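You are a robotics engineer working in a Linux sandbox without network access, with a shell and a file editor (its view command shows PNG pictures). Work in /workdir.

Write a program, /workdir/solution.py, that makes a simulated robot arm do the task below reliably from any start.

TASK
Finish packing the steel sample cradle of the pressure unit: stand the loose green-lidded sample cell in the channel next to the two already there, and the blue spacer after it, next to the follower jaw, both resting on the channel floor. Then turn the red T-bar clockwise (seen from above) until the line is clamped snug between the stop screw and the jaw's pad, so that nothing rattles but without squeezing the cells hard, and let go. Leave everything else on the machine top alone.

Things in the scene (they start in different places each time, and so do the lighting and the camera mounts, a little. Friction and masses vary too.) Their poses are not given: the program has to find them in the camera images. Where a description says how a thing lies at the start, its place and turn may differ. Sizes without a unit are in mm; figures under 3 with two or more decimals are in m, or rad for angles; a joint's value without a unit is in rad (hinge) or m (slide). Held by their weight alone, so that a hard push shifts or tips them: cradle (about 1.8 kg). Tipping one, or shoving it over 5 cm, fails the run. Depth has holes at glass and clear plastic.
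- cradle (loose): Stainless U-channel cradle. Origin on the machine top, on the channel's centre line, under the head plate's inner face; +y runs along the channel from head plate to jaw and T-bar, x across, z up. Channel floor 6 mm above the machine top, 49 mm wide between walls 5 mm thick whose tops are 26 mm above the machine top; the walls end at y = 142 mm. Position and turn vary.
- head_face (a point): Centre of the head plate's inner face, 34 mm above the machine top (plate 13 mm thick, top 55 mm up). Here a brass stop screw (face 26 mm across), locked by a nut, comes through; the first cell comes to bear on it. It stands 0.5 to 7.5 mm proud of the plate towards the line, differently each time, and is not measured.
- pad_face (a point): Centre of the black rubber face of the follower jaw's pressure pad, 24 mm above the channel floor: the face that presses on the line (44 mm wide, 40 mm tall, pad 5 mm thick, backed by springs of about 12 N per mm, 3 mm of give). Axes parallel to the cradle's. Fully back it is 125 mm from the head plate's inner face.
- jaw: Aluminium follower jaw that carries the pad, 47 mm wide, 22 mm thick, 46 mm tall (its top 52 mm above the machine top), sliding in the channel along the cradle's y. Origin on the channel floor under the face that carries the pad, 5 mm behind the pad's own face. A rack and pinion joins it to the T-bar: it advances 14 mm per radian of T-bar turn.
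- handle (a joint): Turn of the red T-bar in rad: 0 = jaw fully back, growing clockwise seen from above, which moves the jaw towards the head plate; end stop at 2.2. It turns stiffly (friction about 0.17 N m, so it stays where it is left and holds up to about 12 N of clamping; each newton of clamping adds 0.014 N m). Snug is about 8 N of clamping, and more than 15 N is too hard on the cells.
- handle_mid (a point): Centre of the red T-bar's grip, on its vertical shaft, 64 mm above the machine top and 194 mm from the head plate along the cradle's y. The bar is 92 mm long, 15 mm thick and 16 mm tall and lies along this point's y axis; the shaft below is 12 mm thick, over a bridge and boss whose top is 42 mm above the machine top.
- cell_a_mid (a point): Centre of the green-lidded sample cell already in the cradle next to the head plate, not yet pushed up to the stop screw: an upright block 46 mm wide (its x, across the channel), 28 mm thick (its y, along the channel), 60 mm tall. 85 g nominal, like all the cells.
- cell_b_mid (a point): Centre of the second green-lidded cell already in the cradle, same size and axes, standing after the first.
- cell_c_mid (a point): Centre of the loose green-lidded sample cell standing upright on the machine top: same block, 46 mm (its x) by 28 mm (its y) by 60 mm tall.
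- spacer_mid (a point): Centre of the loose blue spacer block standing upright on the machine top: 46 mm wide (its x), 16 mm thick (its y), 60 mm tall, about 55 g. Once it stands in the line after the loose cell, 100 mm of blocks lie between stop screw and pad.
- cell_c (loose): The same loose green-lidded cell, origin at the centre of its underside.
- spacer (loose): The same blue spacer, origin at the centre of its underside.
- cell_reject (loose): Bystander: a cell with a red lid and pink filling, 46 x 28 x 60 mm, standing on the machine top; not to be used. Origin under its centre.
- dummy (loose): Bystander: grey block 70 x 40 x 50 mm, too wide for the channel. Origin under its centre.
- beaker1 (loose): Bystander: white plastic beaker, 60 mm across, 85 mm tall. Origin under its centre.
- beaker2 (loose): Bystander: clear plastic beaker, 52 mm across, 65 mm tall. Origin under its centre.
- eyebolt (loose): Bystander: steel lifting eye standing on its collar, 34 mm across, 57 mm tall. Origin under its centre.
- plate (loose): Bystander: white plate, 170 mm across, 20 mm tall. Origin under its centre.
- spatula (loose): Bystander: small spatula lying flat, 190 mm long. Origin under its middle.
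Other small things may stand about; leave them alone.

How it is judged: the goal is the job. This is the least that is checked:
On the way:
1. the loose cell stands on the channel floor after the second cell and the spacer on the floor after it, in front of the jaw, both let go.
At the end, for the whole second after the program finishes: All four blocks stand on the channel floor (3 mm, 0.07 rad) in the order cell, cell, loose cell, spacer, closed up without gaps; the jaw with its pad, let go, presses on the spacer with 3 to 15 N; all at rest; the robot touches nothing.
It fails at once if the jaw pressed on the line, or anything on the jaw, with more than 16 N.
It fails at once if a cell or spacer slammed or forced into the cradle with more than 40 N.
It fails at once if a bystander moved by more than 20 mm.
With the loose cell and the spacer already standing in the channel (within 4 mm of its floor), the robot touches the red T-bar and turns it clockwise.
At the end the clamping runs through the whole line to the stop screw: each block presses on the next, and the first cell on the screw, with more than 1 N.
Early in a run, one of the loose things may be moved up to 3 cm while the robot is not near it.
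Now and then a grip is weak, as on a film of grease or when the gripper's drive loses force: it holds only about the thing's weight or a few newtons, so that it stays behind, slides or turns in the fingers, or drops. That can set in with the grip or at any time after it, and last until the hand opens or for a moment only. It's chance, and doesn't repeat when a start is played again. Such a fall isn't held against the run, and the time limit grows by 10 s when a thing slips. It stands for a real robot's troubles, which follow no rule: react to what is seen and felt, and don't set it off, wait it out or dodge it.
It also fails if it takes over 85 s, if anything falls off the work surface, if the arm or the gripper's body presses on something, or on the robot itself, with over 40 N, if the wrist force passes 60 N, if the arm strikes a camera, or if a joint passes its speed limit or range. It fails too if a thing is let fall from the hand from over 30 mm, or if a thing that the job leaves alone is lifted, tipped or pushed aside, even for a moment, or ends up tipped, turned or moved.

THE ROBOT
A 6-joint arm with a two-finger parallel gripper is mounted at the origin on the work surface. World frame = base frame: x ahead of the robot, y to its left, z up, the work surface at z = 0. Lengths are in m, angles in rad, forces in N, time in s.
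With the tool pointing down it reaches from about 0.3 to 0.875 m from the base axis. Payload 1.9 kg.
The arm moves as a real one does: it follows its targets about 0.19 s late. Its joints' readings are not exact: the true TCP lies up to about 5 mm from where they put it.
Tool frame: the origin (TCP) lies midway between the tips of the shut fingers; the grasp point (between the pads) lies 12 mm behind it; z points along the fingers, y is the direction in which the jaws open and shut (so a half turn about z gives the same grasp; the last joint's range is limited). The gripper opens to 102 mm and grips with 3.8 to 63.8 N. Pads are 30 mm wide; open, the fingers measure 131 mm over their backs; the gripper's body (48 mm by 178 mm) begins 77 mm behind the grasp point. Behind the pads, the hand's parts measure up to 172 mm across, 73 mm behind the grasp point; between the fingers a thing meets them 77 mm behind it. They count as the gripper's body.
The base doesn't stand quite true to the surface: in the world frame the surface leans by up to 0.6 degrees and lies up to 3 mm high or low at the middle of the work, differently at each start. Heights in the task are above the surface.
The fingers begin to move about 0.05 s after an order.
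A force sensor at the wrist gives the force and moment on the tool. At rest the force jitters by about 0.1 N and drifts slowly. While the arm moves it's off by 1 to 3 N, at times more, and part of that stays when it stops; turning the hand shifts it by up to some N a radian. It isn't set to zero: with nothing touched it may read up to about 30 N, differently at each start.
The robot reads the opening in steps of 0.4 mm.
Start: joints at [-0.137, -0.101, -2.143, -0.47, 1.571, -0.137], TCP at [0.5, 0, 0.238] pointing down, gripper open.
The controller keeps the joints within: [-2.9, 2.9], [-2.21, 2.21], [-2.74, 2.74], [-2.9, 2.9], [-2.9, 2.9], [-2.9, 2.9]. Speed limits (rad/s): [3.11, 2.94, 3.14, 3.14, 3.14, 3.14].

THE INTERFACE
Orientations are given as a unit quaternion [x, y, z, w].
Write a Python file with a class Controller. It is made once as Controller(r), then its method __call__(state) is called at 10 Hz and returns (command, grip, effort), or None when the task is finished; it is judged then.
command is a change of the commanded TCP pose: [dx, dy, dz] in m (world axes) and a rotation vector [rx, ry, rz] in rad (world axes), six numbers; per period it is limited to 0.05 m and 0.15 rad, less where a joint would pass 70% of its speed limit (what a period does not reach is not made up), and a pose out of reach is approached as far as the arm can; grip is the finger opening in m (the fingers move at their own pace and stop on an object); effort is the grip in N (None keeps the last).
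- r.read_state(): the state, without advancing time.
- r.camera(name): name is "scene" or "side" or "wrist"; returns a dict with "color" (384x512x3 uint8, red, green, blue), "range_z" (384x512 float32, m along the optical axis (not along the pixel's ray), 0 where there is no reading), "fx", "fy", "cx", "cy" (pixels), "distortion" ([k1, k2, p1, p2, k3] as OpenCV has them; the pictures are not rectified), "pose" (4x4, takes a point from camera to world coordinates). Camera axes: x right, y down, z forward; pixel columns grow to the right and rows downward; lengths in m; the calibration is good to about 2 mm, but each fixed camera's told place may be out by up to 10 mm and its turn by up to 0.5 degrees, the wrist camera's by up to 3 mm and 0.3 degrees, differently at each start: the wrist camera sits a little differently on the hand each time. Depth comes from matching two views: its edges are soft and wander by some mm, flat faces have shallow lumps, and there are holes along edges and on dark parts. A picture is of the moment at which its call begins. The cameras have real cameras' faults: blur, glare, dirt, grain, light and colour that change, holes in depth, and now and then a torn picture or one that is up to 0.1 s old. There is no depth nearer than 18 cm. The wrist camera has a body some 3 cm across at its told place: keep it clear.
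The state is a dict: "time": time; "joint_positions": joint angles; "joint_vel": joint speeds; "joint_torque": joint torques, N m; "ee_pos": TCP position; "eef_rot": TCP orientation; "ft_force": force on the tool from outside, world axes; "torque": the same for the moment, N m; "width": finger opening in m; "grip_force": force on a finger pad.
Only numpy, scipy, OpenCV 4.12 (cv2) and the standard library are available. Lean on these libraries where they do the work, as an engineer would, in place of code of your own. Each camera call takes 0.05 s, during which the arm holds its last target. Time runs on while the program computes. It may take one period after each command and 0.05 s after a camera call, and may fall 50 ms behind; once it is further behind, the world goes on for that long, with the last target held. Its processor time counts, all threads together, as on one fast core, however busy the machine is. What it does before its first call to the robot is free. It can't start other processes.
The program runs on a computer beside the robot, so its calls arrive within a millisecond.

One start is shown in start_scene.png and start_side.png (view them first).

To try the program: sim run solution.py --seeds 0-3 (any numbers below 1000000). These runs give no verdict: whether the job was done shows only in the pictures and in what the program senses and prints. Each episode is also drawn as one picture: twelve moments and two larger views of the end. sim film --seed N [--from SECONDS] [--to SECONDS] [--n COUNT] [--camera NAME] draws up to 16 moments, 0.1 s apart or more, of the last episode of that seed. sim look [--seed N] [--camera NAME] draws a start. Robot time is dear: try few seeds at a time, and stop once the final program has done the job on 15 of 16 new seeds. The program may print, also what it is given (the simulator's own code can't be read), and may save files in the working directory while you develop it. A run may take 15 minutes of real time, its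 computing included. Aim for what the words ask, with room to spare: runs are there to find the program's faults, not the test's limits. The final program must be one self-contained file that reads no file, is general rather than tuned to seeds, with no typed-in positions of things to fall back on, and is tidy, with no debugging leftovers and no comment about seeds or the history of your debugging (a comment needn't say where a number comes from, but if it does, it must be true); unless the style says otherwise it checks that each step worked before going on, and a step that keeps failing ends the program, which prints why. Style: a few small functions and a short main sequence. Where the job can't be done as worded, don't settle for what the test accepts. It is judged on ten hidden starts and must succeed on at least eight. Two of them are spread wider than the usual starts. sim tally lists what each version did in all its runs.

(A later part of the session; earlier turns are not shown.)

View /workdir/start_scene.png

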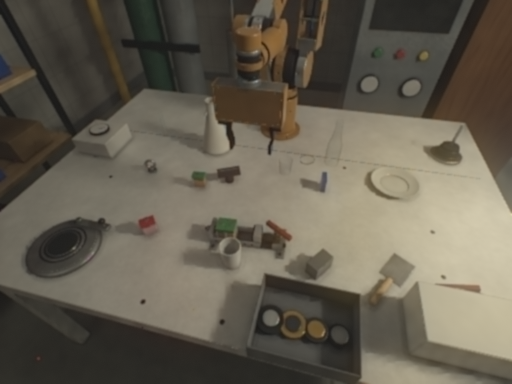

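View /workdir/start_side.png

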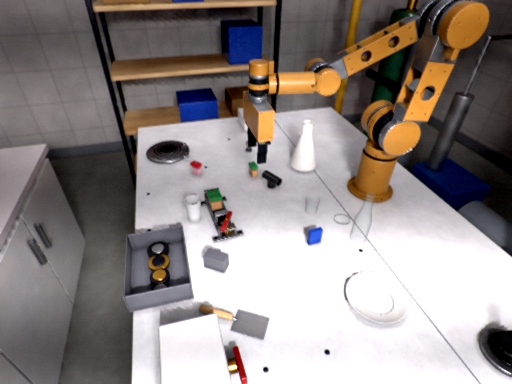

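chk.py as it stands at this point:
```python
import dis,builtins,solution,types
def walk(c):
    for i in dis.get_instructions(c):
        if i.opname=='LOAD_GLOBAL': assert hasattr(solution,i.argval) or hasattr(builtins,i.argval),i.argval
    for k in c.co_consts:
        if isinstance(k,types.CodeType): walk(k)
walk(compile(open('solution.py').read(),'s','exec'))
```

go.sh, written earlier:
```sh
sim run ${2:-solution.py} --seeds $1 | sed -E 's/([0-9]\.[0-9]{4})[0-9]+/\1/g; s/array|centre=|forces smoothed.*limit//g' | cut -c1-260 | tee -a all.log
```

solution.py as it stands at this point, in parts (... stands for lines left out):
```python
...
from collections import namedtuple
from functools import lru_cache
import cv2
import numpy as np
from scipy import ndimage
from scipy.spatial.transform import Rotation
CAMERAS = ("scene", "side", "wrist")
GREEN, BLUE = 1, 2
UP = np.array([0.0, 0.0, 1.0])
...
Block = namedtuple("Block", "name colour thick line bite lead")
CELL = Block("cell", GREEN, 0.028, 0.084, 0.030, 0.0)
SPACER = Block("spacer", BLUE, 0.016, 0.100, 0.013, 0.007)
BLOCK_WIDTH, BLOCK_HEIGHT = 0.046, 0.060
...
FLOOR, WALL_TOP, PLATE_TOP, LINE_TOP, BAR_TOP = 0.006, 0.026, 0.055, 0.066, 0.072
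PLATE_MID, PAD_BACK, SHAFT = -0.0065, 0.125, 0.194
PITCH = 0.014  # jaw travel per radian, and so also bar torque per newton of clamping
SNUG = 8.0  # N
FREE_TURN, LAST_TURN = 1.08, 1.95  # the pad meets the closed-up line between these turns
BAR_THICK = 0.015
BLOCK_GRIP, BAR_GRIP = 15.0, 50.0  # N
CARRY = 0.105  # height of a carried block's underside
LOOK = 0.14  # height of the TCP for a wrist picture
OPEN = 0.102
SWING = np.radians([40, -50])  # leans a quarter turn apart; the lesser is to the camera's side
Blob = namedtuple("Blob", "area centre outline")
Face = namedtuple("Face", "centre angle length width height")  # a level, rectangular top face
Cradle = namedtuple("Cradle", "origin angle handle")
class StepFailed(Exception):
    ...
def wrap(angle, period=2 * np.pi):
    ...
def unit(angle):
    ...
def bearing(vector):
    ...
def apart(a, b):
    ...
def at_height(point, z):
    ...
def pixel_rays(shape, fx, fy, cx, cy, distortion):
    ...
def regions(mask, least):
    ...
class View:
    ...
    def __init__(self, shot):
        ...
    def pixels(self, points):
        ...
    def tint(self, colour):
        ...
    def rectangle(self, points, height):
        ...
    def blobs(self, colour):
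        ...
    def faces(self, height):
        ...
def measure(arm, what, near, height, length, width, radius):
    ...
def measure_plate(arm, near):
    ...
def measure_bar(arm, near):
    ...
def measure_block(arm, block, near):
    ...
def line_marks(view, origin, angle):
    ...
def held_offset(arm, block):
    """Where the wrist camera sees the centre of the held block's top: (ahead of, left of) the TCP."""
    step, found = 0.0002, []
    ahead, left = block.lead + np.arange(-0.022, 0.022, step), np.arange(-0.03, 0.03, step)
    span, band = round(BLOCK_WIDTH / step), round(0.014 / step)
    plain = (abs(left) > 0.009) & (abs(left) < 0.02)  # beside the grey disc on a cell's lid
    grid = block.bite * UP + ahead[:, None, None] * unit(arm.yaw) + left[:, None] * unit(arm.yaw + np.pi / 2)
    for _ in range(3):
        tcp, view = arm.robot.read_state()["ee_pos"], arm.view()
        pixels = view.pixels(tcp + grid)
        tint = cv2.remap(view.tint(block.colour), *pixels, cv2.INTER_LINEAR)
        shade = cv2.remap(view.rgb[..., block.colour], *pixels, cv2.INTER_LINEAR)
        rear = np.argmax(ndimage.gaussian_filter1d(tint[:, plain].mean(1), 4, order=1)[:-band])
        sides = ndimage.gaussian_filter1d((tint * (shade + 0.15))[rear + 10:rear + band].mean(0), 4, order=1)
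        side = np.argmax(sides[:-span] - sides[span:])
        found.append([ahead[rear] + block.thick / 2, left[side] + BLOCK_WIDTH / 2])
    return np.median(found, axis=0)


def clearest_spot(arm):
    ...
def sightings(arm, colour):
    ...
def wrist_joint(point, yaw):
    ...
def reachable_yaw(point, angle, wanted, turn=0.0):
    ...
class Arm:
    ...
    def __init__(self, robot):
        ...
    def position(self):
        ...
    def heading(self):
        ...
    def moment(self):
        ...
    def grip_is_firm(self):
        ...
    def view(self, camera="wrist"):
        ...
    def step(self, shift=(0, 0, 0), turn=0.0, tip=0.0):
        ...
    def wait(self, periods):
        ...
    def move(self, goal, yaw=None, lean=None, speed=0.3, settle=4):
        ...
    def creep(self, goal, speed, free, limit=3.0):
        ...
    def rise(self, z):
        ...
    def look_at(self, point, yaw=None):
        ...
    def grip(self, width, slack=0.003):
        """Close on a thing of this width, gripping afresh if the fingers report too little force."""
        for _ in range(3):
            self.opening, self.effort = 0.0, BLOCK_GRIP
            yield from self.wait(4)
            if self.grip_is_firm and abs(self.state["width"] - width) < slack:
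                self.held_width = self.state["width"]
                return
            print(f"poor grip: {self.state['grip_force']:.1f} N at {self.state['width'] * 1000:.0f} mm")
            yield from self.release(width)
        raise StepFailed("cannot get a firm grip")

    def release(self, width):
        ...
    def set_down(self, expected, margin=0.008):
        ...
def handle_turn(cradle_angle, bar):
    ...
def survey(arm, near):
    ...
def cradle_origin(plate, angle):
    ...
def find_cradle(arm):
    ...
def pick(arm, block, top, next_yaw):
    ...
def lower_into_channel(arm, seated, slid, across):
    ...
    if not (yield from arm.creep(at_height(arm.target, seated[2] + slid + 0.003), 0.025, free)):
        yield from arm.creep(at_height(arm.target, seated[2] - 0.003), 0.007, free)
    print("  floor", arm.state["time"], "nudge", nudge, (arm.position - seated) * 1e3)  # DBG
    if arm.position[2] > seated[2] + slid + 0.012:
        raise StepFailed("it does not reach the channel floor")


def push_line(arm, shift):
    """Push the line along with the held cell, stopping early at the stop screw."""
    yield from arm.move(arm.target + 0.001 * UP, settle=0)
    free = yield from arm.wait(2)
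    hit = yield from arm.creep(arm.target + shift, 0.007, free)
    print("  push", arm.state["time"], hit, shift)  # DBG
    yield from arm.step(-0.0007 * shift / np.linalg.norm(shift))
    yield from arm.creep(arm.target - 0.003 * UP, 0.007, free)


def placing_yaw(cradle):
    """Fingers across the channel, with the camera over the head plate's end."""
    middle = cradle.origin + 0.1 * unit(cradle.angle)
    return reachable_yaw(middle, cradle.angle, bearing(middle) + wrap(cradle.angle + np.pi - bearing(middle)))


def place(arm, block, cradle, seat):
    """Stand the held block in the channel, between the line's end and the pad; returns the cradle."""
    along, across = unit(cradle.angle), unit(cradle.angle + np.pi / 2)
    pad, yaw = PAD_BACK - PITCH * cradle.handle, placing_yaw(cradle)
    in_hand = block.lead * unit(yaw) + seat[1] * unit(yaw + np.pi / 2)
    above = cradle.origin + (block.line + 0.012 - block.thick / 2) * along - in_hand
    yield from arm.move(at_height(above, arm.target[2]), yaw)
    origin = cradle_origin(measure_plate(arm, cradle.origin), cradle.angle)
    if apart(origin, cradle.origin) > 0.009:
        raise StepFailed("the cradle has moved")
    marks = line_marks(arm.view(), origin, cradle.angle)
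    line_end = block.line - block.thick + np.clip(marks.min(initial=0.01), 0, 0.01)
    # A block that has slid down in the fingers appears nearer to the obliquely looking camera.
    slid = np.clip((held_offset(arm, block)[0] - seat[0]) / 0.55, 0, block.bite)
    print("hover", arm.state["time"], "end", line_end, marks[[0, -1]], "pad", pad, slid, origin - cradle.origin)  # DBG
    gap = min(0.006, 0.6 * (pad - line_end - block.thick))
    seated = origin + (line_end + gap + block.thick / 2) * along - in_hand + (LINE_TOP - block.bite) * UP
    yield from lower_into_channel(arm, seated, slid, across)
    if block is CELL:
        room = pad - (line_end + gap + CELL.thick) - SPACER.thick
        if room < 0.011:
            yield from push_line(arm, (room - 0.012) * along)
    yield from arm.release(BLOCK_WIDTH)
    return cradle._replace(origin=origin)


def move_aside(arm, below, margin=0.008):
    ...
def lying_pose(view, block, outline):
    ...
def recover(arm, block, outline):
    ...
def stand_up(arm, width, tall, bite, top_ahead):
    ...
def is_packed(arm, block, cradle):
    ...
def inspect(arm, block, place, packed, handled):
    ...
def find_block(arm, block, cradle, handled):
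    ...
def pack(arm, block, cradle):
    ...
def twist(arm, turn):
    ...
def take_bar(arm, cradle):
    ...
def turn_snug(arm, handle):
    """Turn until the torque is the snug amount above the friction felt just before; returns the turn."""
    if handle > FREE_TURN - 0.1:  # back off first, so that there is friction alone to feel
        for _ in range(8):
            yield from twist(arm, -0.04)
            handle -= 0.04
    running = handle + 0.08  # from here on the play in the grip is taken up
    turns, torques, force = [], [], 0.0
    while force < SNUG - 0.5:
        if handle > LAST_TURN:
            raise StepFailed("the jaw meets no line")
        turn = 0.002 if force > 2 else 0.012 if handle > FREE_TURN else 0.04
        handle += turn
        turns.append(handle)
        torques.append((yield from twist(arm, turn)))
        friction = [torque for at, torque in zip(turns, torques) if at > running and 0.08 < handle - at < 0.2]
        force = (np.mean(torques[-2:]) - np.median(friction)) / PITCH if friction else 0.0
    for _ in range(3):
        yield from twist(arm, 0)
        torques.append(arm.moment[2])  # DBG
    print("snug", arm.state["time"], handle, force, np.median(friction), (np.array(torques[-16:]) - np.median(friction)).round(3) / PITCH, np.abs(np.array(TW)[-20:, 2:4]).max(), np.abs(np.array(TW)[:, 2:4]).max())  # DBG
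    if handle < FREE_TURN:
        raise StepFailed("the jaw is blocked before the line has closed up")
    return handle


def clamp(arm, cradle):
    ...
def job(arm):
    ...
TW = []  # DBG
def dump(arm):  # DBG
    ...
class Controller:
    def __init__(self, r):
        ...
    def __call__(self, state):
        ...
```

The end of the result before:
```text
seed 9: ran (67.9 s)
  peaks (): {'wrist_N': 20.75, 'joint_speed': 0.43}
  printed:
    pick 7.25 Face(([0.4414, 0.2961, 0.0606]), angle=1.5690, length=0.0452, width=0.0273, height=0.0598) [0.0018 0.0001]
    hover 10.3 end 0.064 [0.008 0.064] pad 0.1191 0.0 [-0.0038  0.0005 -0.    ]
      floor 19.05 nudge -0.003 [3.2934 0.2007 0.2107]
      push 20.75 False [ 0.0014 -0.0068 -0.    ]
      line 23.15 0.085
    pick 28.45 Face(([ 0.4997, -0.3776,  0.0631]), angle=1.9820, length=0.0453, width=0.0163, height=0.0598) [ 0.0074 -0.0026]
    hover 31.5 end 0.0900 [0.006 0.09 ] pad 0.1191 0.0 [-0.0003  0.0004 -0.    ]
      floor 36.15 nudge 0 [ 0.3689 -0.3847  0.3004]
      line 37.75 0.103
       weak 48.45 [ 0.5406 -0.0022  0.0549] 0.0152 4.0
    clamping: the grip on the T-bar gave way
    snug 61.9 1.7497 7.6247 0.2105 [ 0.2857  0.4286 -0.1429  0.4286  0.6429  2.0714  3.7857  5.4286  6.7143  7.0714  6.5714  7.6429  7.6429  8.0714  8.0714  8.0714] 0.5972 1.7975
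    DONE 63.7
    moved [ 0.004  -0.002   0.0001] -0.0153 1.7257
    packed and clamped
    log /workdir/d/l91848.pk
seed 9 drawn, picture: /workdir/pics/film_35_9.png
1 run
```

```bash
cd /workdir; bash go.sh 11-18 | grep -v -e survey -e drawn | sed -E 's/angle=.*height=[0-9.]*//'
```

```text
seed 11: ran (93.7 s)
  peaks (): {'wrist_N': 18.48, 'joint_speed': 0.53}
  printed:
    pick 8.05 Face(([ 0.4863, -0.4149,  0.0591]), ) [ 0.0004 -0.002 ]
    hover 11.6 end 0.064 [0.008 0.064] pad 0.1190 0.0 [-0.0006  0.0046 -0.0002]
      floor 16.55 nudge 0 [-0.1681  0.0843 -2.2243]
      push 18.25 False [-0.0022 -0.0066 -0.    ]
      line 20.75 0.085
    pick 25.35 Face(([0.382 , 0.3425, 0.0557]), ) [ 0.0094 -0.0022]
    hover 27.9 end 0.092 [0.008 0.099] pad 0.1190 0.0 [-0.0006  0.0006 -0.0001]
    spacer: it does not enter the channel
       at 34.25 [0.4782 0.0755 0.0758]
    dump /workdir/d/f67428.pk
    recover 46.0 Face(([0.625 , 0.045 , 0.0146]), ) (([0.625 , 0.045 , 0.0146]), 1.6034, 0.0479) 0.046 0.016
    stood 60.15 [0.6308 0.0377 0.0412] [ 0.63    0.03   -0.0005]
    pick 64.4 Face(([0.6277, 0.0488, 0.0579]), ) [ 0.0082 -0.0024]
    hover 66.55 end 0.092 [0.008 0.097] pad 0.1190 0.0 [ 0.0002  0.0019 -0.0002]
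      floor 71.1 nudge 0 [0.4295 0.2207 0.9484]
      line 72.7 0.103
    snug 87.8 1.8285 7.8036 0.1938 [ 0.2143 -0.2143  0.5    -0.0714  1.7143  3.1429  4.9286  6.0714  7.1429  7.0714  7.      7.5714  8.      8.      7.8571  8.2143] 0.1624 1.3990
    DONE 89.5
    moved [-0.0006 -0.005   0.0002] -0.0118 1.8098
    packed and clamped
    log /workdir/d/l88097.pk
seed 12: ran (50.35 s)
  peaks (): {'wrist_N': 10.84, 'joint_speed': 0.49}
  printed:
    pick 7.75 Face(([0.5128, 0.2015, 0.0633]), ) [ 0.003  -0.0008]
    hover 10.0 end 0.064 [0.008 0.064] pad 0.1177 0.0 [-0.0025 -0.0008  0.    ]
      floor 14.45 nudge 0 [0.0863 0.0664 0.6701]
      push 16.45 True [-0.0018 -0.0081 -0.    ]
      line 18.85 0.084
    pick 23.85 Face(([ 0.5519, -0.2142,  0.0657]), ) [ 0.01   -0.0008]
    hover 26.7 end 0.0890 [0.005 0.088] pad 0.1177 0.0 [-0.0005  0.0004 -0.0001]
      floor 31.25 nudge 0 [0.4033 0.0285 0.5335]
      line 32.85 0.102
    snug 44.45 1.4647 7.9361 0.1917 [-0.4286 -0.      0.3571  1.2857  0.5714  1.4286  3.5     5.2143  6.1429  6.1429  7.1429  7.5714  8.2857  8.2143  8.1429  8.    ] 0.8199 1.5572
    DONE 46.15
    moved [ 0.0029 -0.0001  0.0002] -0.0022 1.4554
    packed and clamped
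    log /workdir/d/l14929.pk
seed 13: ran (52.55 s)
  peaks (): {'wrist_N': 10.53, 'joint_speed': 0.53}
  printed:
    pick 9.05 Face(([0.473 , 0.109 , 0.0632]), ) [ 0.0026 -0.0028]
    hover 11.4 end 0.064 [0.008 0.064] pad 0.1170 0.0 [-0.0043  0.0023 -0.    ]
      floor 15.85 nudge 0 [0.1667 0.0823 0.9354]
      push 17.85 True [-0.0015 -0.0088 -0.    ]
      line 20.35 0.084
    pick 25.85 Face(([ 0.415 , -0.2359,  0.0626]), ) [ 0.012  -0.0028]
    hover 29.1 end 0.0900 [0.006 0.088] pad 0.1170 0.0 [-0.0005  0.0005 -0.    ]
      floor 33.55 nudge 0 [0.1887 0.1704 0.8815]
      line 35.15 0.102
    snug 46.65 1.4573 7.8067 0.1853 [0.0714 0.0714 0.4286 0.5714 0.2857 0.2857 2.3571 3.7143 5.6429 6.5714 6.8571 7.5714 8.     8.3571 8.4286 7.7857] 0.5899 1.2082
    DONE 48.35
    moved [ 0.0041 -0.0034  0.0001] -0.0138 1.4447
    packed and clamped
    log /workdir/d/l84661.pk
seed 14: ran (52.75 s)
  peaks (): {'wrist_N': 9.38, 'joint_speed': 0.49}
  printed:
    pick 7.45 Face(([ 0.4543, -0.1634,  0.0628]), ) [ 0.0016 -0.0022]
    hover 11.1 end 0.064 [0.008 0.063] pad 0.1174 0.0 [-0.0015  0.0012 -0.    ]
      floor 15.65 nudge 0 [ 0.2197 -0.2963  0.2257]
      push 17.65 False [ 0.0022 -0.0082 -0.    ]
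      line 20.05 0.083
    pick 25.55 Face(([0.3707, 0.3459, 0.0606]), ) [ 0.0092 -0.0018]
    hover 28.5 end 0.0900 [0.006 0.088] pad 0.1174 0.0 [-0.0004  0.0004 -0.    ]
      floor 33.35 nudge 0 [-0.1162 -0.2712 -2.1986]
      line 34.95 0.101
    snug 46.85 1.4846 7.7372 0.1815 [0.5714 1.5    1.4286 1.3571 1.0714 3.4286 4.5    6.1429 6.5714 7.     7.2143 7.5714 7.9286 8.0714 8.     8.2857] 0.1140 1.1952
    DONE 48.55
    moved [ 0.0021 -0.0021  0.0001] -0.0127 1.4718
    packed and clamped
    log /workdir/d/l21222.pk
seed 15: ran (51.3 s)
  peaks (): {'wrist_N': 9.53, 'joint_speed': 0.43}
  printed:
    pick 9.8 Face(([ 0.4249, -0.1735,  0.0582]), ) [0.004  0.0012]
    hover 12.15 end 0.0630 [0.007 0.063] pad 0.1205 0.0 [ 0.0008 -0.003  -0.0002]
      floor 16.6 nudge 0 [ 0.1971 -0.0197  1.6996]
      push 18.0 False [-0.0014 -0.0042 -0.    ]
      line 20.4 0.084
    pick 25.0 Face(([0.5251, 0.1249, 0.0609]), ) [0.0098 0.0014]
    hover 27.35 end 0.0910 [0.007 0.09 ] pad 0.1205 0.0 [-0.0005  0.0003 -0.0002]
      floor 31.7 nudge 0 [0.3048 0.0783 2.4212]
      line 33.3 0.101
    snug 45.4 1.4298 7.5857 0.2007 [0.0714 0.3571 0.0714 0.1429 1.2143 2.8571 4.2857 5.3571 6.1429 6.6429 6.8571 7.4286 7.7857 7.7143 7.9286 8.4286] 0.4873 1.1458
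    DONE 47.1
    moved [0.     0.0025 0.0005] 0.0066 1.4334
    packed and clamped
    log /workdir/d/l65051.pk
seed 16: ran (52.2 s)
  peaks (): {'wrist_N': 12.61, 'joint_speed': 0.42}
  printed:
    pick 9.3 Face(([0.4748, 0.2692, 0.0643]), ) [ 0.0004 -0.001 ]
    hover 11.85 end 0.064 [0.008 0.064] pad 0.1160 0.0 [-0.0005  0.0017 -0.0002]
      floor 16.4 nudge 0 [ 0.3194 -0.0124  0.5168]
      push 18.6 False [-0.001  -0.0099 -0.    ]
      line 21.0 0.084
    pick 25.1 Face(([ 0.558 , -0.2437,  0.0664]), ) [ 0.0086 -0.0012]
    hover 27.55 end 0.0890 [0.005 0.089] pad 0.1160 0.0 [ 0.0001  0.0005 -0.0001]
      floor 32.1 nudge 0 [ 0.3461 -0.0713  0.4698]
      line 33.7 0.102
    snug 46.3 1.6358 7.9878 0.1923 [ 0.1429  0.1429 -0.2143 -0.      0.6429  2.4286  3.9286  5.4286  6.4286  7.0714  7.0714  7.6429  8.3571  8.      8.5714  8.7857] 0.3413 0.8660
    DONE 48.0
    moved [ 0.0005 -0.002   0.0003] -0.0015 1.6334
    packed and clamped
    log /workdir/d/l90938.pk
seed 17: ran (52.15 s)
  peaks (): {'wrist_N': 12.65, 'joint_speed': 0.46}
  printed:
    pick 8.25 Face(([ 0.483 , -0.3732,  0.0616]), ) [ 0.0016 -0.0008]
    hover 11.0 end 0.064 [0.008 0.063] pad 0.1198 0.0 [-0.0039 -0.0012 -0.0002]
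      floor 15.35 nudge 0 [ 0.158  -0.2129  1.5867]
      push 16.95 False [-0.0006 -0.0062 -0.    ]
      line 19.25 0.086
    pick 23.75 Face(([0.4034, 0.2187, 0.0653]), ) [ 0.009  -0.0008]
    hover 26.2 end 0.0900 [0.006 0.091] pad 0.1198 0.0 [-0.0003  0.0004 -0.0001]
      floor 30.55 nudge 0 [ 0.4394 -0.129   1.8531]
      line 32.15 0.104
    snug 46.25 1.6659 7.7334 0.2156 [-0.2143 -0.5    -0.6429  0.0714  0.8571  3.5     4.9286  5.5714  6.1429  7.0714  6.7857  7.3571  8.1429  8.2857  8.0714  8.5   ] 0.8199 1.4132
    DONE 47.95
    moved [0.004  0.0006 0.0003] -0.0069 1.6578
    packed and clamped
    log /workdir/d/l91107.pk
seed 18: ran (53.05 s)
  peaks (): {'wrist_N': 11.06, 'joint_speed': 0.43}
  printed:
    pick 9.55 Face(([ 0.486 , -0.2706,  0.065 ]), ) [ 0.0004 -0.0016]
    hover 12.2 end 0.064 [0.008 0.063] pad 0.1196 0.0 [-0.0004  0.0028 -0.    ]
      floor 16.55 nudge 0 [0.2369 0.1311 1.4313]
      push 18.25 False [-0.0018 -0.0061 -0.    ]
      line 20.55 0.084
    pick 24.65 Face(([0.4029, 0.2026, 0.0646]), ) [ 0.0088 -0.0018]
    hover 26.8 end 0.092 [0.008 0.093] pad 0.1196 0.0 [-0.0002  0.0006 -0.0001]
      floor 31.15 nudge 0 [0.1323 0.225  1.2976]
      line 32.75 0.102
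    snug 47.15 1.7190 7.8450 0.1931 [-0.1429  0.2857 -0.1429  2.0714  3.4286  4.7857  5.7857  6.1429  6.3571  7.0714  7.2857  7.4286  8.2857  8.1429  8.0714  8.7857] 0.1921 1.5260
    DONE 48.85
    moved [ 0.0003 -0.0036  0.0001] -0.0055 1.7138
    packed and clamped
    log /workdir/d/l18583.pk
8 run
```

```bash
cd /workdir; python3 - <<'E'
s=open('solution.py').read()
def rep(a,b):
    global s
    assert s.count(a)==1,(s.count(a),a)
    s=s.replace(a,b)
def cut(a,b,new):
    global s
    i=s.index(a);j=s.index(b,i);s=s[:i]+new+s[j:]
cut("def push_line","def placing_yaw",'''def push_line(arm, shift):
    """Push the line along with the held cell, stopping early at the stop screw."""
    start = arm.target
    for attempt in range(3):
        if attempt:  # a grip too slippery to press on the floor will not have pushed the line either
            print("cell: slippery grip, pushing again")
            yield from arm.release(BLOCK_WIDTH)
            yield from arm.move(start, settle=2)
            yield from arm.grip(BLOCK_WIDTH)
        yield from arm.move(start + 0.001 * UP, settle=0)
        free = yield from arm.wait(2)
        yield from arm.creep(arm.target + shift, 0.007, free)
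        yield from arm.step(-0.0007 * shift / np.linalg.norm(shift))
        if (yield from arm.creep(arm.target - 0.004 * UP, 0.007, free)):
            return


''')
cut("    marks = line_marks(arm.view()","    # A block that has slid",'''    ends = [line_marks(arm.view(), origin, cradle.angle).max(initial=block.line - block.thick) for _ in range(3)]
    line_end = np.median(ends) + 0.0005
''')
rep('marks[[0, -1]]','ends')
rep("gap = min(0.006,","gap = min(0.0055,")
rep('''    for _ in range(3):
        yield from twist(arm, 0)
        torques.append(arm.moment[2])  # DBG
''','''    yield from arm.wait(3)
''')
rep('''        raise StepFailed("the jaw is blocked before the line has closed up")
''','''        raise StepFailed("the jaw is blocked before the line has closed up")
    print(f"clamping with {force:.1f} N at {handle:.2f} rad, friction {np.median(friction):.2f} N m")
''')
open('dev.py','w').write(s)
t=''.join(l for l in s.splitlines(True) if '# DBG' not in l)
open('solution.py','w').write(t)
E
python3 chk.py; awk 'length>112' solution.py; sed -n 1,330p solution.py
```

```bash
cd /workdir; sed -n '331,$p' solution.py
```

```bash
cd /workdir; cp $(ls -t pics/film_*_18.png | head -1) f.png
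```

View /workdir/f.png

```text
    ends = [line_marks(arm.view(), origin, cradle.angle).max(initial=block.line - block.thick) for _ in range(3)]
"""Pack the sample cradle: stand the loose cell and the spacer in the channel, then clamp the line.

The steps are generators that yield one arm command per control period.
"""
from collections import namedtuple
from functools import lru_cache

import cv2
import numpy as np
from scipy import ndimage
from scipy.spatial.transform import Rotation

CAMERAS = ("scene", "side", "wrist")
GREEN, BLUE = 1, 2
UP = np.array([0.0, 0.0, 1.0])

# line: the line's length once the block is in it; bite: how far the fingertips reach below its top;
# lead: how far its centre lies ahead of the fingers' centre. The pads are wider than the spacer, so
# its bite and lead keep them above the jaw and off the cell.
Block = namedtuple("Block", "name colour thick line bite lead")
CELL = Block("cell", GREEN, 0.028, 0.084, 0.030, 0.0)
SPACER = Block("spacer", BLUE, 0.016, 0.100, 0.013, 0.007)
BLOCK_WIDTH, BLOCK_HEIGHT = 0.046, 0.060

# Heights above the machine top, and distances along the channel from the head plate's inner face.
FLOOR, WALL_TOP, PLATE_TOP, LINE_TOP, BAR_TOP = 0.006, 0.026, 0.055, 0.066, 0.072
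PLATE_MID, PAD_BACK, SHAFT = -0.0065, 0.125, 0.194
PITCH = 0.014  # jaw travel per radian, and so also bar torque per newton of clamping
SNUG = 8.0  # N
FREE_TURN, LAST_TURN = 1.08, 1.95  # the pad meets the closed-up line between these turns
BAR_THICK = 0.015
BLOCK_GRIP, BAR_GRIP = 15.0, 50.0  # N

CARRY = 0.105  # height of a carried block's underside
LOOK = 0.14  # height of the TCP for a wrist picture
OPEN = 0.102
SWING = np.radians([40, -50])  # leans a quarter turn apart; the lesser is to the camera's side

Blob = namedtuple("Blob", "area centre outline")
Face = namedtuple("Face", "centre angle length width height")  # a level, rectangular top face
Cradle = namedtuple("Cradle", "origin angle handle")


class StepFailed(Exception):
    pass


def wrap(angle, period=2 * np.pi):
    return (angle + period / 2) % period - period / 2


def unit(angle):
    return np.array([np.cos(angle), np.sin(angle), 0.0])


def bearing(vector):
    return np.arctan2(vector[1], vector[0])


def apart(a, b):
    return np.hypot(*(a - b)[:2])


def at_height(point, z):
    return np.array([point[0], point[1], z])


# ---------------------------------------------------------------- seeing

@lru_cache
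def pixel_rays(shape, fx, fy, cx, cy, distortion):
    pixels = np.dstack(np.indices(shape, np.float32)[::-1]).reshape(-1, 1, 2)
    matrix = np.array([[fx, 0, cx], [0, fy, cy], [0, 0, 1]])
    flat = cv2.undistortPoints(pixels, matrix, np.array(distortion)).reshape(*shape, 2)
    return np.dstack([flat, np.ones(shape, np.float32)])


def regions(mask, least):
    """Connected regions of a mask that have at least so many pixels, pinholes closed."""
    closed = cv2.morphologyEx(np.uint8(mask), cv2.MORPH_CLOSE, np.ones((3, 3)))
    count, labels, stats, _ = cv2.connectedComponentsWithStats(closed)
    return [labels == i for i in range(1, count) if stats[i, cv2.CC_STAT_AREA] >= least]


class View:
    """One picture: world points, their heights above the machine top, and colours balanced on it."""

    def __init__(self, shot):
        self.shot, self.eye, depth = shot, shot["pose"][:3, 3], shot["range_z"]
        lens = [shot[key] for key in ("fx", "fy", "cx", "cy")]
        rays = pixel_rays(depth.shape, *lens, tuple(shot["distortion"]))
        self.rays = cv2.transform(rays, shot["pose"][:3, :3])
        self.points = self.rays * depth[..., None] + np.float32(self.eye)
        x, y, z = np.moveaxis(self.points, -1, 0)
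        valid = (depth > 0) & (x > 0.1) & (np.hypot(x, y) < 0.95)
        low = (valid & (abs(z) < 0.03))[::6, ::6]
        table = self.points[::6, ::6][low]
        if len(table) < 50:
            raise StepFailed("the machine top is not in view")
        design = np.c_[table[:, :2], np.ones(len(table))]
        self.plane = np.array([0, 0, np.median(table[:, 2])])
        for band in (0.012, 0.006, 0.003):
            near = abs(design @ self.plane - table[:, 2]) < band
            self.plane = np.linalg.lstsq(design[near], table[near, 2], rcond=None)[0]
        self.normal = np.float32([-self.plane[0], -self.plane[1], 1])
        self.height = np.where(valid, self.points @ self.normal - self.plane[2], np.nan)
        white = np.median(shot["color"][::6, ::6][low][near], axis=0) + 1
        self.rgb = cv2.GaussianBlur(np.float32(shot["color"]), (0, 0), 0.8) / np.float32(white)

    def pixels(self, points):
        """Columns and rows at which world points appear."""
        local = ((points - self.eye) @ self.shot["pose"][:3, :3]).reshape(-1, 3)
        x, y, z = np.float32(local.T).reshape(3, *points.shape[:-1])
        return x / z * self.shot["fx"] + self.shot["cx"], y / z * self.shot["fy"] + self.shot["cy"]

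    def tint(self, colour):
        """How far one colour channel stands above the other two, relative to its brightness."""
        own, others = self.rgb[..., colour], np.maximum(self.rgb[..., colour - 1], self.rgb[..., colour - 2])
        return np.maximum(own - others, 0) / (own + 0.15)

    def rectangle(self, points, height):
        (x, y), (a, b), degrees = cv2.minAreaRect(np.float32(points[:, :2] * 1000))
        centre = np.array([x / 1000, y / 1000, self.plane @ [x / 1000, y / 1000, 1] + height])
        return Face(centre, np.radians(degrees + 90 * (b > a)), max(a, b) / 1000, min(a, b) / 1000, height)

    def blobs(self, colour):
        """The things of this colour on the machine top, largest first."""
        mask = (self.tint(colour) > 0.12) & (self.height > 0.008) & (self.height < 0.1)
        found = []
        for region in regions(mask, 12):
            seen = region & mask
            centre, depth = np.median(self.points[seen], axis=0), np.median(self.shot["range_z"][seen])
            area = region.sum() * depth ** 3 / self.shot["fx"] ** 2 / (self.eye[2] - centre[2])
            if area > 1.3e-4:
                top = np.percentile(self.height[seen], 85)
                upper = self.points[seen & (self.height > top - 0.015)]
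                found.append(Blob(area, centre, self.rectangle(upper, top)))
        return sorted(found, key=lambda blob: -blob.area)

    def faces(self, height):
        """The level faces at this height."""
        found = []
        for region in regions(cv2.medianBlur(np.uint8(abs(self.height - height) < 0.0035), 3), 250):
            rays, level = self.rays[region], np.nanmedian(self.height[region])
            reach = (self.plane[2] + level - self.eye @ self.normal) / (rays @ self.normal)
            found.append(self.rectangle(self.eye + rays * reach[:, None], level))
        return found


def measure(arm, what, near, height, length, width, radius):
    """The face of this size near a point: the median of three wrist pictures that show it."""
    found = []
    for _ in range(7):
        fits = [f for f in arm.view().faces(height) if apart(f.centre, near) < radius
                and abs(f.length - length) < 0.005 and abs(f.width - width) < 0.005]
        found += sorted(fits, key=lambda f: apart(f.centre, near))[:1]
        if len(found) == 3:
            first = found[0].angle
            found = [f._replace(angle=first + wrap(f.angle - first, np.pi)) for f in found]
            return Face(*(np.median(values, axis=0) for values in zip(*found)))
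    raise StepFailed(f"cannot see {what}")


def measure_plate(arm, near):
    return measure(arm, "the head plate", near, PLATE_TOP, 0.059, 0.013, radius=0.09)


def measure_bar(arm, near):
    return measure(arm, "the T-bar", near, BAR_TOP, 0.091, 0.015, radius=0.06)


def measure_block(arm, block, near):
    return measure(arm, "it standing", near, BLOCK_HEIGHT, BLOCK_WIDTH, block.thick, radius=0.03)


def line_marks(view, origin, angle):
    """The whole millimetres along the channel at which the top of a seated block shows."""
    offsets = view.points[abs(view.height - LINE_TOP) < 0.003] - origin
    along, across = offsets @ unit(angle), offsets @ unit(angle + np.pi / 2)
    inside = (abs(across) < 0.02) & (along > 0) & (along < PAD_BACK)
    return np.flatnonzero(np.bincount(np.int32(along[inside] * 1000), minlength=1) > 8) / 1000


def held_offset(arm, block):
    """Where the wrist camera sees the centre of the held block's top: (ahead of, left of) the TCP."""
    step, found = 0.0002, []
    ahead, left = block.lead + np.arange(-0.022, 0.022, step), np.arange(-0.03, 0.03, step)
    span, band = round(BLOCK_WIDTH / step), round(0.014 / step)
    plain = (abs(left) > 0.009) & (abs(left) < 0.02)  # beside the grey disc on a cell's lid
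    grid = block.bite * UP + ahead[:, None, None] * unit(arm.yaw) + left[:, None] * unit(arm.yaw + np.pi / 2)
    for _ in range(3):
        tcp, view = arm.robot.read_state()["ee_pos"], arm.view()
        pixels = view.pixels(tcp + grid)
        tint = cv2.remap(view.tint(block.colour), *pixels, cv2.INTER_LINEAR)
        shade = cv2.remap(view.rgb[..., block.colour], *pixels, cv2.INTER_LINEAR)
        rear = np.argmax(ndimage.gaussian_filter1d(tint[:, plain].mean(1), 4, order=1)[:-band])
        sides = ndimage.gaussian_filter1d((tint * (shade + 0.15))[rear + 10:rear + band].mean(0), 4, order=1)
        side = np.argmax(sides[:-span] - sides[span:])
        found.append([ahead[rear] + block.thick / 2, left[side] + BLOCK_WIDTH / 2])
    return np.median(found, axis=0)


def clearest_spot(arm):
    """A point within easy reach with much bare machine top around it, near the hand if possible."""
    views = [arm.view(camera) for camera in CAMERAS]
    bare = np.concatenate([view.points[abs(view.height) < 0.006] for view in views])
    edges = np.arange(-0.955, 0.96, 0.01)
    seen = np.histogram2d(bare[:, 0], bare[:, 1], edges)[0] > 0
    room = ndimage.distance_transform_edt(ndimage.binary_closing(seen))
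    x, y = np.meshgrid(edges[:-1] + 0.005, edges[:-1] + 0.005, indexing="ij")
    score = np.minimum(room * 0.01, 0.15) - 0.04 * np.hypot(x - arm.target[0], y - arm.target[1])
    best = np.argmax(score * (abs(np.hypot(x, y) - 0.56) < 0.08) * (abs(y) < 0.7 * x))
    return np.array([x.flat[best], y.flat[best], views[-1].plane @ [x.flat[best], y.flat[best], 1]])


def sightings(arm, colour):
    """The places where any camera sees a thing of this colour, largest first."""
    blobs = [blob for camera in CAMERAS for blob in arm.view(camera).blobs(colour)]
    places = []
    for blob in sorted(blobs, key=lambda blob: -blob.area):
        if all(apart(blob.centre, place) > 0.04 for place in places):
            places.append(blob.centre)
    return places


# ---------------------------------------------------------------- moving

def wrist_joint(point, yaw):
    """Roughly the last joint's angle with the hand over a point."""
    return bearing(point) - 0.12 - yaw


def reachable_yaw(point, angle, wanted, turn=0.0):
    """Of a grasp's half-turn twins, the one nearest `wanted` that leaves room for a clockwise turn."""
    twins = wrap(angle, np.pi) + np.pi * np.arange(-2, 3)
    return min((yaw for yaw in twins if -2.8 < wrist_joint(point, yaw) < 2.8 - turn),
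               key=lambda yaw: abs(yaw - wanted))


class Arm:
    """Keeps the hand's commanded pose: yaw is the bearing of its camera side, lean tips it that way."""

    def __init__(self, robot):
        self.robot, self.state = robot, robot.read_state()
        self.target, self.yaw, self.lean = self.position, bearing(self.heading), 0.0
        self.opening, self.effort = OPEN, BLOCK_GRIP
        self.held_width = None
        self.unloaded = []  # (heading, wrist moment) while the hand is clear of everything

    @property
    def position(self):
        return np.array(self.state["ee_pos"])

    @property
    def heading(self):
        """(cos, sin, 1) of the measured yaw."""
        return at_height(Rotation.from_quat(self.state["eef_rot"]).apply([1, 0, 0]), 1.0)

    @property
    def moment(self):
        """The wrist moment less the sensor's offset, which is fitted as a sinusoid of the yaw."""
        headings, moments = np.swapaxes(self.unloaded, 0, 1)
        return self.state["torque"] - self.heading @ np.linalg.lstsq(headings, moments, rcond=None)[0]

    @property
    def grip_is_firm(self):
        return self.state["grip_force"] > 0.6 * self.effort

    def view(self, camera="wrist"):
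        return View(self.robot.camera(camera))

    def step(self, shift=(0, 0, 0), turn=0.0, tip=0.0):
        before = Rotation.from_euler("ZY", [self.yaw, self.lean])
        self.target, self.yaw, self.lean = self.target + shift, self.yaw + turn, self.lean + tip
        yield np.r_[shift, (Rotation.from_euler("ZY", [self.yaw, self.lean]) * before.inv()).as_rotvec()]
        if self.position[2] > CARRY and abs(self.lean) < 0.01:
            self.unloaded.append((self.heading, self.state["torque"]))
        if self.held_width and self.state["width"] < self.held_width - 0.005:
            self.held_width, self.opening = None, OPEN
            raise StepFailed("it slipped out of the fingers")

    def wait(self, periods):
        """Hold still; returns the mean wrist force."""
        readings = []
        for _ in range(periods):
            yield from self.step()
            readings.append(self.state["ft_force"])
        return np.mean(readings, axis=0)

    def move(self, goal, yaw=None, lean=None, speed=0.3, settle=4):
        shift = goal - self.target
        turn = 0.0 if yaw is None else yaw - self.yaw
        tip = 0.0 if lean is None else lean - self.lean
        twist = wrist_joint(goal, turn) - wrist_joint(self.target, 0)
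        seconds = max(np.linalg.norm(shift) / speed, 1.05 * np.hypot(turn, tip), abs(twist) / 1.2)
        for share in np.diff(-np.cos(np.linspace(0, np.pi, int(10 * seconds) + 4)) / 2):
            yield from self.step(shift * share, turn * share, tip * share)
        for _ in range(settle):
            yield from self.step()

    def creep(self, goal, speed, free, limit=3.0):
        """Move slowly along a straight line; stops and returns True if something resists."""
        distance = np.linalg.norm(goal - self.target) + 1e-9
        way, periods = (goal - self.target) / distance, int(10 * distance / speed) + 1
        for period in range(periods + 2):
            yield from self.step(way * distance / periods * (period < periods))
            if (free - self.state["ft_force"]) @ way > limit:
                yield from self.step(way * ((self.position - self.target) @ way))
                return True
        return False

    def rise(self, z):
        if self.target[2] < z - 0.005:
            yield from self.move(at_height(self.target, z), speed=0.2, settle=0)

    def look_at(self, point, yaw=None):
        """Bring the wrist camera over a point."""
        yield from self.rise(LOOK - 0.02)
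        if yaw is None:
            yaw = np.clip(self.yaw, wrist_joint(point, 2.6), wrist_joint(point, -2.6))
        self.opening = OPEN
        yield from self.move(at_height(point - 0.05 * unit(yaw), LOOK), yaw, 0.0)

    def grip(self, width, slack=0.003):
        """Close on a thing of this width, gripping afresh if the fingers report too little force."""
        for _ in range(3):
            self.opening, self.effort = 0.0, BLOCK_GRIP
            yield from self.wait(4)
            if self.grip_is_firm and abs(self.state["width"] - width) < slack:
                self.held_width = self.state["width"]
```

```text
                return
            print(f"poor grip: {self.state['grip_force']:.1f} N at {self.state['width'] * 1000:.0f} mm")
            yield from self.release(width)
        raise StepFailed("cannot get a firm grip")

    def release(self, width):
        self.held_width, self.opening = None, width + 0.018
        yield from self.wait(3)

    def set_down(self, expected, margin=0.008):
        """Lower the held thing until it touches, which is expected with the TCP at a point; let go."""
        yield from self.move(expected + margin * UP, speed=0.15, settle=2)
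        free = yield from self.wait(2)
        yield from self.creep(expected - margin * UP, 0.015, free)
        yield from self.release(self.held_width)


# ---------------------------------------------------------------- finding the cradle

def handle_turn(cradle_angle, bar):
    """The bar lies along the channel at zero turn."""
    return wrap(cradle_angle - bar.angle - 1.1, np.pi) + 1.1


def survey(arm, near):
    """The cradle's pose and the handle's turn, from a look at the head plate and one at the T-bar."""
    yield from arm.look_at(near)
    plate = measure_plate(arm, near)
    view = arm.view()
    rough = max(plate.angle + np.array([-0.5, 0.5]) * np.pi,
                key=lambda angle: len(line_marks(view, plate.centre, angle)))
    shaft = plate.centre + (SHAFT - PLATE_MID) * unit(rough)
    yield from arm.look_at(shaft)
    bar = measure_bar(arm, shaft)
    if abs(apart(bar.centre, plate.centre) - (SHAFT - PLATE_MID)) > 0.004:
        raise StepFailed("head plate and T-bar do not fit together")
    angle = bearing(bar.centre - plate.centre)
    return Cradle(cradle_origin(plate, angle), angle, handle_turn(angle, bar))


def cradle_origin(plate, angle):
    return plate.centre - PLATE_MID * unit(angle) - plate.height * UP


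def find_cradle(arm):
    for rank in (0, 0, 1, 2):
        places = sightings(arm, GREEN)
        try:
            if rank < len(places):
                return (yield from survey(arm, places[rank]))
        except StepFailed as failure:
            print(f"looking for the cradle: {failure}")
    raise StepFailed("cannot find the cradle")


# ---------------------------------------------------------------- packing

def pick(arm, block, top, next_yaw):
    """Grip a standing block across its width and lift it; returns how it sat in the hand."""
    yaw = reachable_yaw(top.centre, top.angle + np.pi / 2, (arm.yaw + next_yaw) / 2)
    grasp = top.centre - block.lead * unit(yaw) - block.bite * UP
    arm.opening = BLOCK_WIDTH + 0.02
    yield from arm.move(at_height(grasp, top.centre[2] + 0.04), yaw, settle=1)
    yield from arm.move(grasp, speed=0.1)
    yield from arm.grip(BLOCK_WIDTH)
    seat = held_offset(arm, block)
    yield from arm.rise(CARRY + BLOCK_HEIGHT - block.bite)
    return seat


def lower_into_channel(arm, seated, slid, across):
    """Lower the held block to the floor, feeling sideways for the channel if it lands on a wall."""
    rim = seated + (WALL_TOP - FLOOR + slid) * UP
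    free = yield from arm.wait(1)
    yield from arm.move(at_height(seated, arm.target[2] - 0.01), settle=0)
    yield from arm.move(rim + 0.004 * UP, speed=0.09, settle=3)
    rim += (arm.target - arm.position) @ across * across
    for nudge in (0, 0.0015, -0.0015, 0.003, -0.003):
        if nudge:
            yield from arm.move(arm.target + 0.003 * UP, settle=0)
        yield from arm.step((rim - arm.target) @ across * across + nudge * across)
        if not (yield from arm.creep(at_height(arm.target, rim[2] - 0.004), 0.012, free)):
            break
    else:
        raise StepFailed("it does not enter the channel")
    if not (yield from arm.creep(at_height(arm.target, seated[2] + slid + 0.003), 0.025, free)):
        yield from arm.creep(at_height(arm.target, seated[2] - 0.003), 0.007, free)
    if arm.position[2] > seated[2] + slid + 0.012:
        raise StepFailed("it does not reach the channel floor")


def push_line(arm, shift):
    """Push the line along with the held cell, stopping early at the stop screw."""
    start = arm.target
    for attempt in range(3):
        if attempt:  # a grip too slippery to press on the floor will not have pushed the line either
            print("cell: slippery grip, pushing again")
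            yield from arm.release(BLOCK_WIDTH)
            yield from arm.move(start, settle=2)
            yield from arm.grip(BLOCK_WIDTH)
        yield from arm.move(start + 0.001 * UP, settle=0)
        free = yield from arm.wait(2)
        yield from arm.creep(arm.target + shift, 0.007, free)
        yield from arm.step(-0.0007 * shift / np.linalg.norm(shift))
        if (yield from arm.creep(arm.target - 0.004 * UP, 0.007, free)):
            return


def placing_yaw(cradle):
    """Fingers across the channel, with the camera over the head plate's end."""
    middle = cradle.origin + 0.1 * unit(cradle.angle)
    return reachable_yaw(middle, cradle.angle, bearing(middle) + wrap(cradle.angle + np.pi - bearing(middle)))


def place(arm, block, cradle, seat):
    """Stand the held block in the channel, between the line's end and the pad; returns the cradle."""
    along, across = unit(cradle.angle), unit(cradle.angle + np.pi / 2)
    pad, yaw = PAD_BACK - PITCH * cradle.handle, placing_yaw(cradle)
    in_hand = block.lead * unit(yaw) + seat[1] * unit(yaw + np.pi / 2)
    above = cradle.origin + (block.line + 0.012 - block.thick / 2) * along - in_hand
    yield from arm.move(at_height(above, arm.target[2]), yaw)
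    origin = cradle_origin(measure_plate(arm, cradle.origin), cradle.angle)
    if apart(origin, cradle.origin) > 0.009:
        raise StepFailed("the cradle has moved")
    ends = [line_marks(arm.view(), origin, cradle.angle).max(initial=block.line - block.thick) for _ in range(3)]
    line_end = np.median(ends) + 0.0005
    # A block that has slid down in the fingers appears nearer to the obliquely looking camera.
    slid = np.clip((held_offset(arm, block)[0] - seat[0]) / 0.55, 0, block.bite)
    gap = min(0.0055, 0.6 * (pad - line_end - block.thick))
    seated = origin + (line_end + gap + block.thick / 2) * along - in_hand + (LINE_TOP - block.bite) * UP
    yield from lower_into_channel(arm, seated, slid, across)
    if block is CELL:
        room = pad - (line_end + gap + CELL.thick) - SPACER.thick
        if room < 0.011:
            yield from push_line(arm, (room - 0.012) * along)
    yield from arm.release(BLOCK_WIDTH)
    return cradle._replace(origin=origin)


def move_aside(arm, below, margin=0.008):
    """Set the held block, which reaches so far below the TCP, down in the clear, the hand side-on."""
    yield from arm.rise(CARRY + below)
    spot = clearest_spot(arm)
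    yaw = reachable_yaw(spot, bearing(spot) + np.pi / 2, arm.yaw)
    yield from arm.move(at_height(spot, arm.target[2]), yaw, settle=0)
    yield from arm.set_down(spot + below * UP, margin)


def lying_pose(view, block, outline):
    """(centre of the upper side, bearing of the block's top, width) if the block lies flat, else None."""
    if block is SPACER:
        return (outline.centre, outline.angle, outline.width) if outline.length > 0.054 else None
    if outline.width > 0.018:
        return None
    # Only the lid's edge shows; the clear body lies on the side where it hides the machine top.
    sides = []
    for angle in (outline.angle - np.pi / 2, outline.angle + np.pi / 2):
        centre = outline.centre - (BLOCK_HEIGHT - outline.width) / 2 * unit(angle)
        patch = cv2.getRectSubPix(np.float32(view.height < 0.005), (31, 31), np.float64(view.pixels(centre)))
        sides.append((patch.mean(), centre, angle))
    _, centre, angle = min(sides, key=lambda side: side[0])
    return centre, angle, outline.length


def recover(arm, block, outline):
    """Take a fallen or leaning block to a clear spot and stand it upright there."""
    lying = lying_pose(arm.view(), block, outline)
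    centre, angle, width = lying or (outline.centre, outline.angle + np.pi / 2, BLOCK_WIDTH)
    width, tall = sorted((BLOCK_WIDTH, block.thick if lying else BLOCK_HEIGHT), key=lambda s: abs(s - width))
    bite, yaw = min(0.02, tall - 0.005), reachable_yaw(centre, angle, arm.yaw)
    arm.opening = width + 0.02
    yield from arm.move(at_height(centre, max(CARRY, centre[2] + 0.02)), yaw, settle=1)
    free = yield from arm.wait(1)
    yield from arm.move(centre + 0.015 * UP, speed=0.12, settle=0)
    if (yield from arm.creep(centre - bite * UP, 0.03, free, limit=5.0)):
        yield from arm.move(arm.target + 0.002 * UP, settle=0)
    yield from arm.grip(width, slack=0.006)
    yield from move_aside(arm, tall - bite, 0.008 if lying else 0.015)
    if lying:
        yield from stand_up(arm, width, tall, bite, top_ahead=np.cos(yaw - angle) > 0)


def stand_up(arm, width, tall, bite, top_ahead):
    """Grip the block lying between the fingers with the hand leaning over its top; swing it upright."""
    first, last = SWING if top_ahead else SWING[::-1]
    ground = arm.target - (tall - bite) * UP
    grasp = ground + 0.008 * np.sign(first) * unit(arm.yaw) + max(0.016, tall / 2) * UP
    yield from arm.move(grasp + 0.004 * UP, settle=0)
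    yield from arm.move(arm.target, lean=first, settle=1)
    yield from arm.move(grasp, settle=3)
    yield from arm.grip(width)
    yield from arm.rise(ground[2] + 0.065)
    yield from arm.move(arm.target, lean=last, settle=0)
    yield from arm.set_down(at_height(grasp, ground[2] + BLOCK_HEIGHT / 2 + 0.008))


def is_packed(arm, block, cradle):
    """Whether the blocks seated in the channel add up to the line's length with this one in it."""
    yield from arm.look_at(cradle.origin + 0.05 * unit(cradle.angle))
    length = np.median([len(line_marks(arm.view(), cradle.origin, cradle.angle)) for _ in range(3)]) / 1000
    return length > block.line - 0.007


def inspect(arm, block, place, packed, handled):
    """The block's top face if it is at this place, or None. A block that was dropped is stood up first."""
    for _ in range(2):
        yield from arm.look_at(place)
        blobs = [blob for blob in arm.view().blobs(block.colour) if 0.022 < blob.outline.length < 0.08
                 and apart(blob.centre, place) < 0.07 and apart(blob.centre, packed) > 0.03]
        aim, place = place, blobs[0].centre if blobs else place
        if apart(aim, place) < 0.035:
            break
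    try:
        return measure_block(arm, block, place)
    except StepFailed:
        if not (handled and blobs):
            return None
    yield from recover(arm, block, blobs[0].outline)
    place = arm.position
    yield from arm.look_at(place)
    return measure_block(arm, block, place)


def find_block(arm, block, cradle, handled):
    """The top face of a loose block; the hand goes up to look on either side if no camera shows it."""
    packed = cradle.origin + 0.035 * unit(cradle.angle)
    for side in (None, -0.6, 0.6):
        if side:
            yield from arm.move(at_height(0.48 * unit(side), 0.3), side)
        for place in [place for place in sightings(arm, block.colour) if apart(place, packed) > 0.05][:3]:
            top = yield from inspect(arm, block, place, packed, handled)
            if top:
                return top
    raise StepFailed("cannot find it")


def pack(arm, block, cradle):
    """Fetch a block and stand it at the end of the line; returns the cradle as last seen."""
    for attempt in range(5):
        slot = cradle.origin + block.line * unit(cradle.angle)
        try:
            if arm.held_width:
                yield from move_aside(arm, BLOCK_HEIGHT - block.bite, margin=0.025)
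                cradle = yield from survey(arm, cradle.origin)
            top = yield from find_block(arm, block, cradle, handled=attempt > 0)
            seat = yield from pick(arm, block, top, placing_yaw(cradle))
            cradle = yield from place(arm, block, cradle, seat)
        except StepFailed as failure:
            print(f"{block.name}: {failure}")
            if arm.held_width:
                continue
            yield from arm.look_at(arm.position)
        if apart(arm.target, slot) < 0.12 and (yield from is_packed(arm, block, cradle)):
            return cradle
    raise StepFailed(f"cannot get the {block.name} into the channel")


# ---------------------------------------------------------------- clamping

def twist(arm, turn):
    """One period of turning the gripped bar, giving way to side loads; returns the clockwise torque."""
    yield from arm.step(np.clip(0.00008 * np.cross(UP, arm.moment), -0.0003, 0.0003), -turn)
    if turn and (not arm.grip_is_firm or arm.state["width"] > BAR_THICK + 0.001):
        raise StepFailed("the grip on the T-bar gave way")
    return arm.moment[2]


def take_bar(arm, cradle):
    """Grip the T-bar over its shaft; returns the handle's turn."""
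    shaft = cradle.origin + SHAFT * unit(cradle.angle)
    yaw = reachable_yaw(shaft, cradle.angle - cradle.handle, arm.yaw, turn=LAST_TURN - cradle.handle)
    yield from arm.look_at(shaft, yaw)
    bar = measure_bar(arm, shaft)
    handle = handle_turn(cradle.angle, bar)
    arm.opening = BAR_THICK + 0.025
    yield from arm.move(bar.centre + 0.02 * UP, yaw + cradle.handle - handle, settle=0)
    yield from arm.move(bar.centre - 0.019 * UP, speed=0.1)
    yield from arm.grip(BAR_THICK)
    for period in range(8):
        arm.effort = BLOCK_GRIP if period < 4 else BAR_GRIP
        yield from twist(arm, 0)
    return handle


def turn_snug(arm, handle):
    """Turn until the torque is the snug amount above the friction felt just before; returns the turn."""
    if handle > FREE_TURN - 0.1:  # back off first, so that there is friction alone to feel
        for _ in range(8):
            yield from twist(arm, -0.04)
            handle -= 0.04
    running = handle + 0.08  # from here on the play in the grip is taken up
    turns, torques, force = [], [], 0.0
    while force < SNUG - 0.5:
        if handle > LAST_TURN:
            raise StepFailed("the jaw meets no line")
        turn = 0.002 if force > 2 else 0.012 if handle > FREE_TURN else 0.04
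        handle += turn
        turns.append(handle)
        torques.append((yield from twist(arm, turn)))
        friction = [torque for at, torque in zip(turns, torques) if at > running and 0.08 < handle - at < 0.2]
        force = (np.mean(torques[-2:]) - np.median(friction)) / PITCH if friction else 0.0
    yield from arm.wait(3)
    if handle < FREE_TURN:
        raise StepFailed("the jaw is blocked before the line has closed up")
    print(f"clamping with {force:.1f} N at {handle:.2f} rad, friction {np.median(friction):.2f} N m")
    return handle


def clamp(arm, cradle):
    shaft = cradle.origin + SHAFT * unit(cradle.angle)
    for _ in range(4):
        try:
            handle = yield from take_bar(arm, cradle)
            handle = yield from turn_snug(arm, handle)
            yield from arm.release(BAR_THICK)
            yield from arm.look_at(shaft)
            if abs(handle_turn(cradle.angle, measure_bar(arm, shaft)) - handle) > 0.06:
                raise StepFailed("the T-bar is not where it was turned to")
            return
        except StepFailed as failure:
            print(f"clamping: {failure}")
            yield from arm.release(BAR_THICK)
    raise StepFailed("cannot clamp the line")


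def job(arm):
    try:
        cradle = yield from find_cradle(arm)
        cradle = yield from pack(arm, CELL, cradle)
        cradle = yield from pack(arm, SPACER, cradle)
        yield from clamp(arm, cradle)
        print("packed and clamped")
    except StepFailed as failure:
        print(f"giving up: {failure}")


class Controller:
    def __init__(self, r):
        self.arm = Arm(r)
        self.steps = job(self.arm)

    def __call__(self, state):
        self.arm.state = state
        command = next(self.steps, None)
        return None if command is None else (command, self.arm.opening, self.arm.effort)
```

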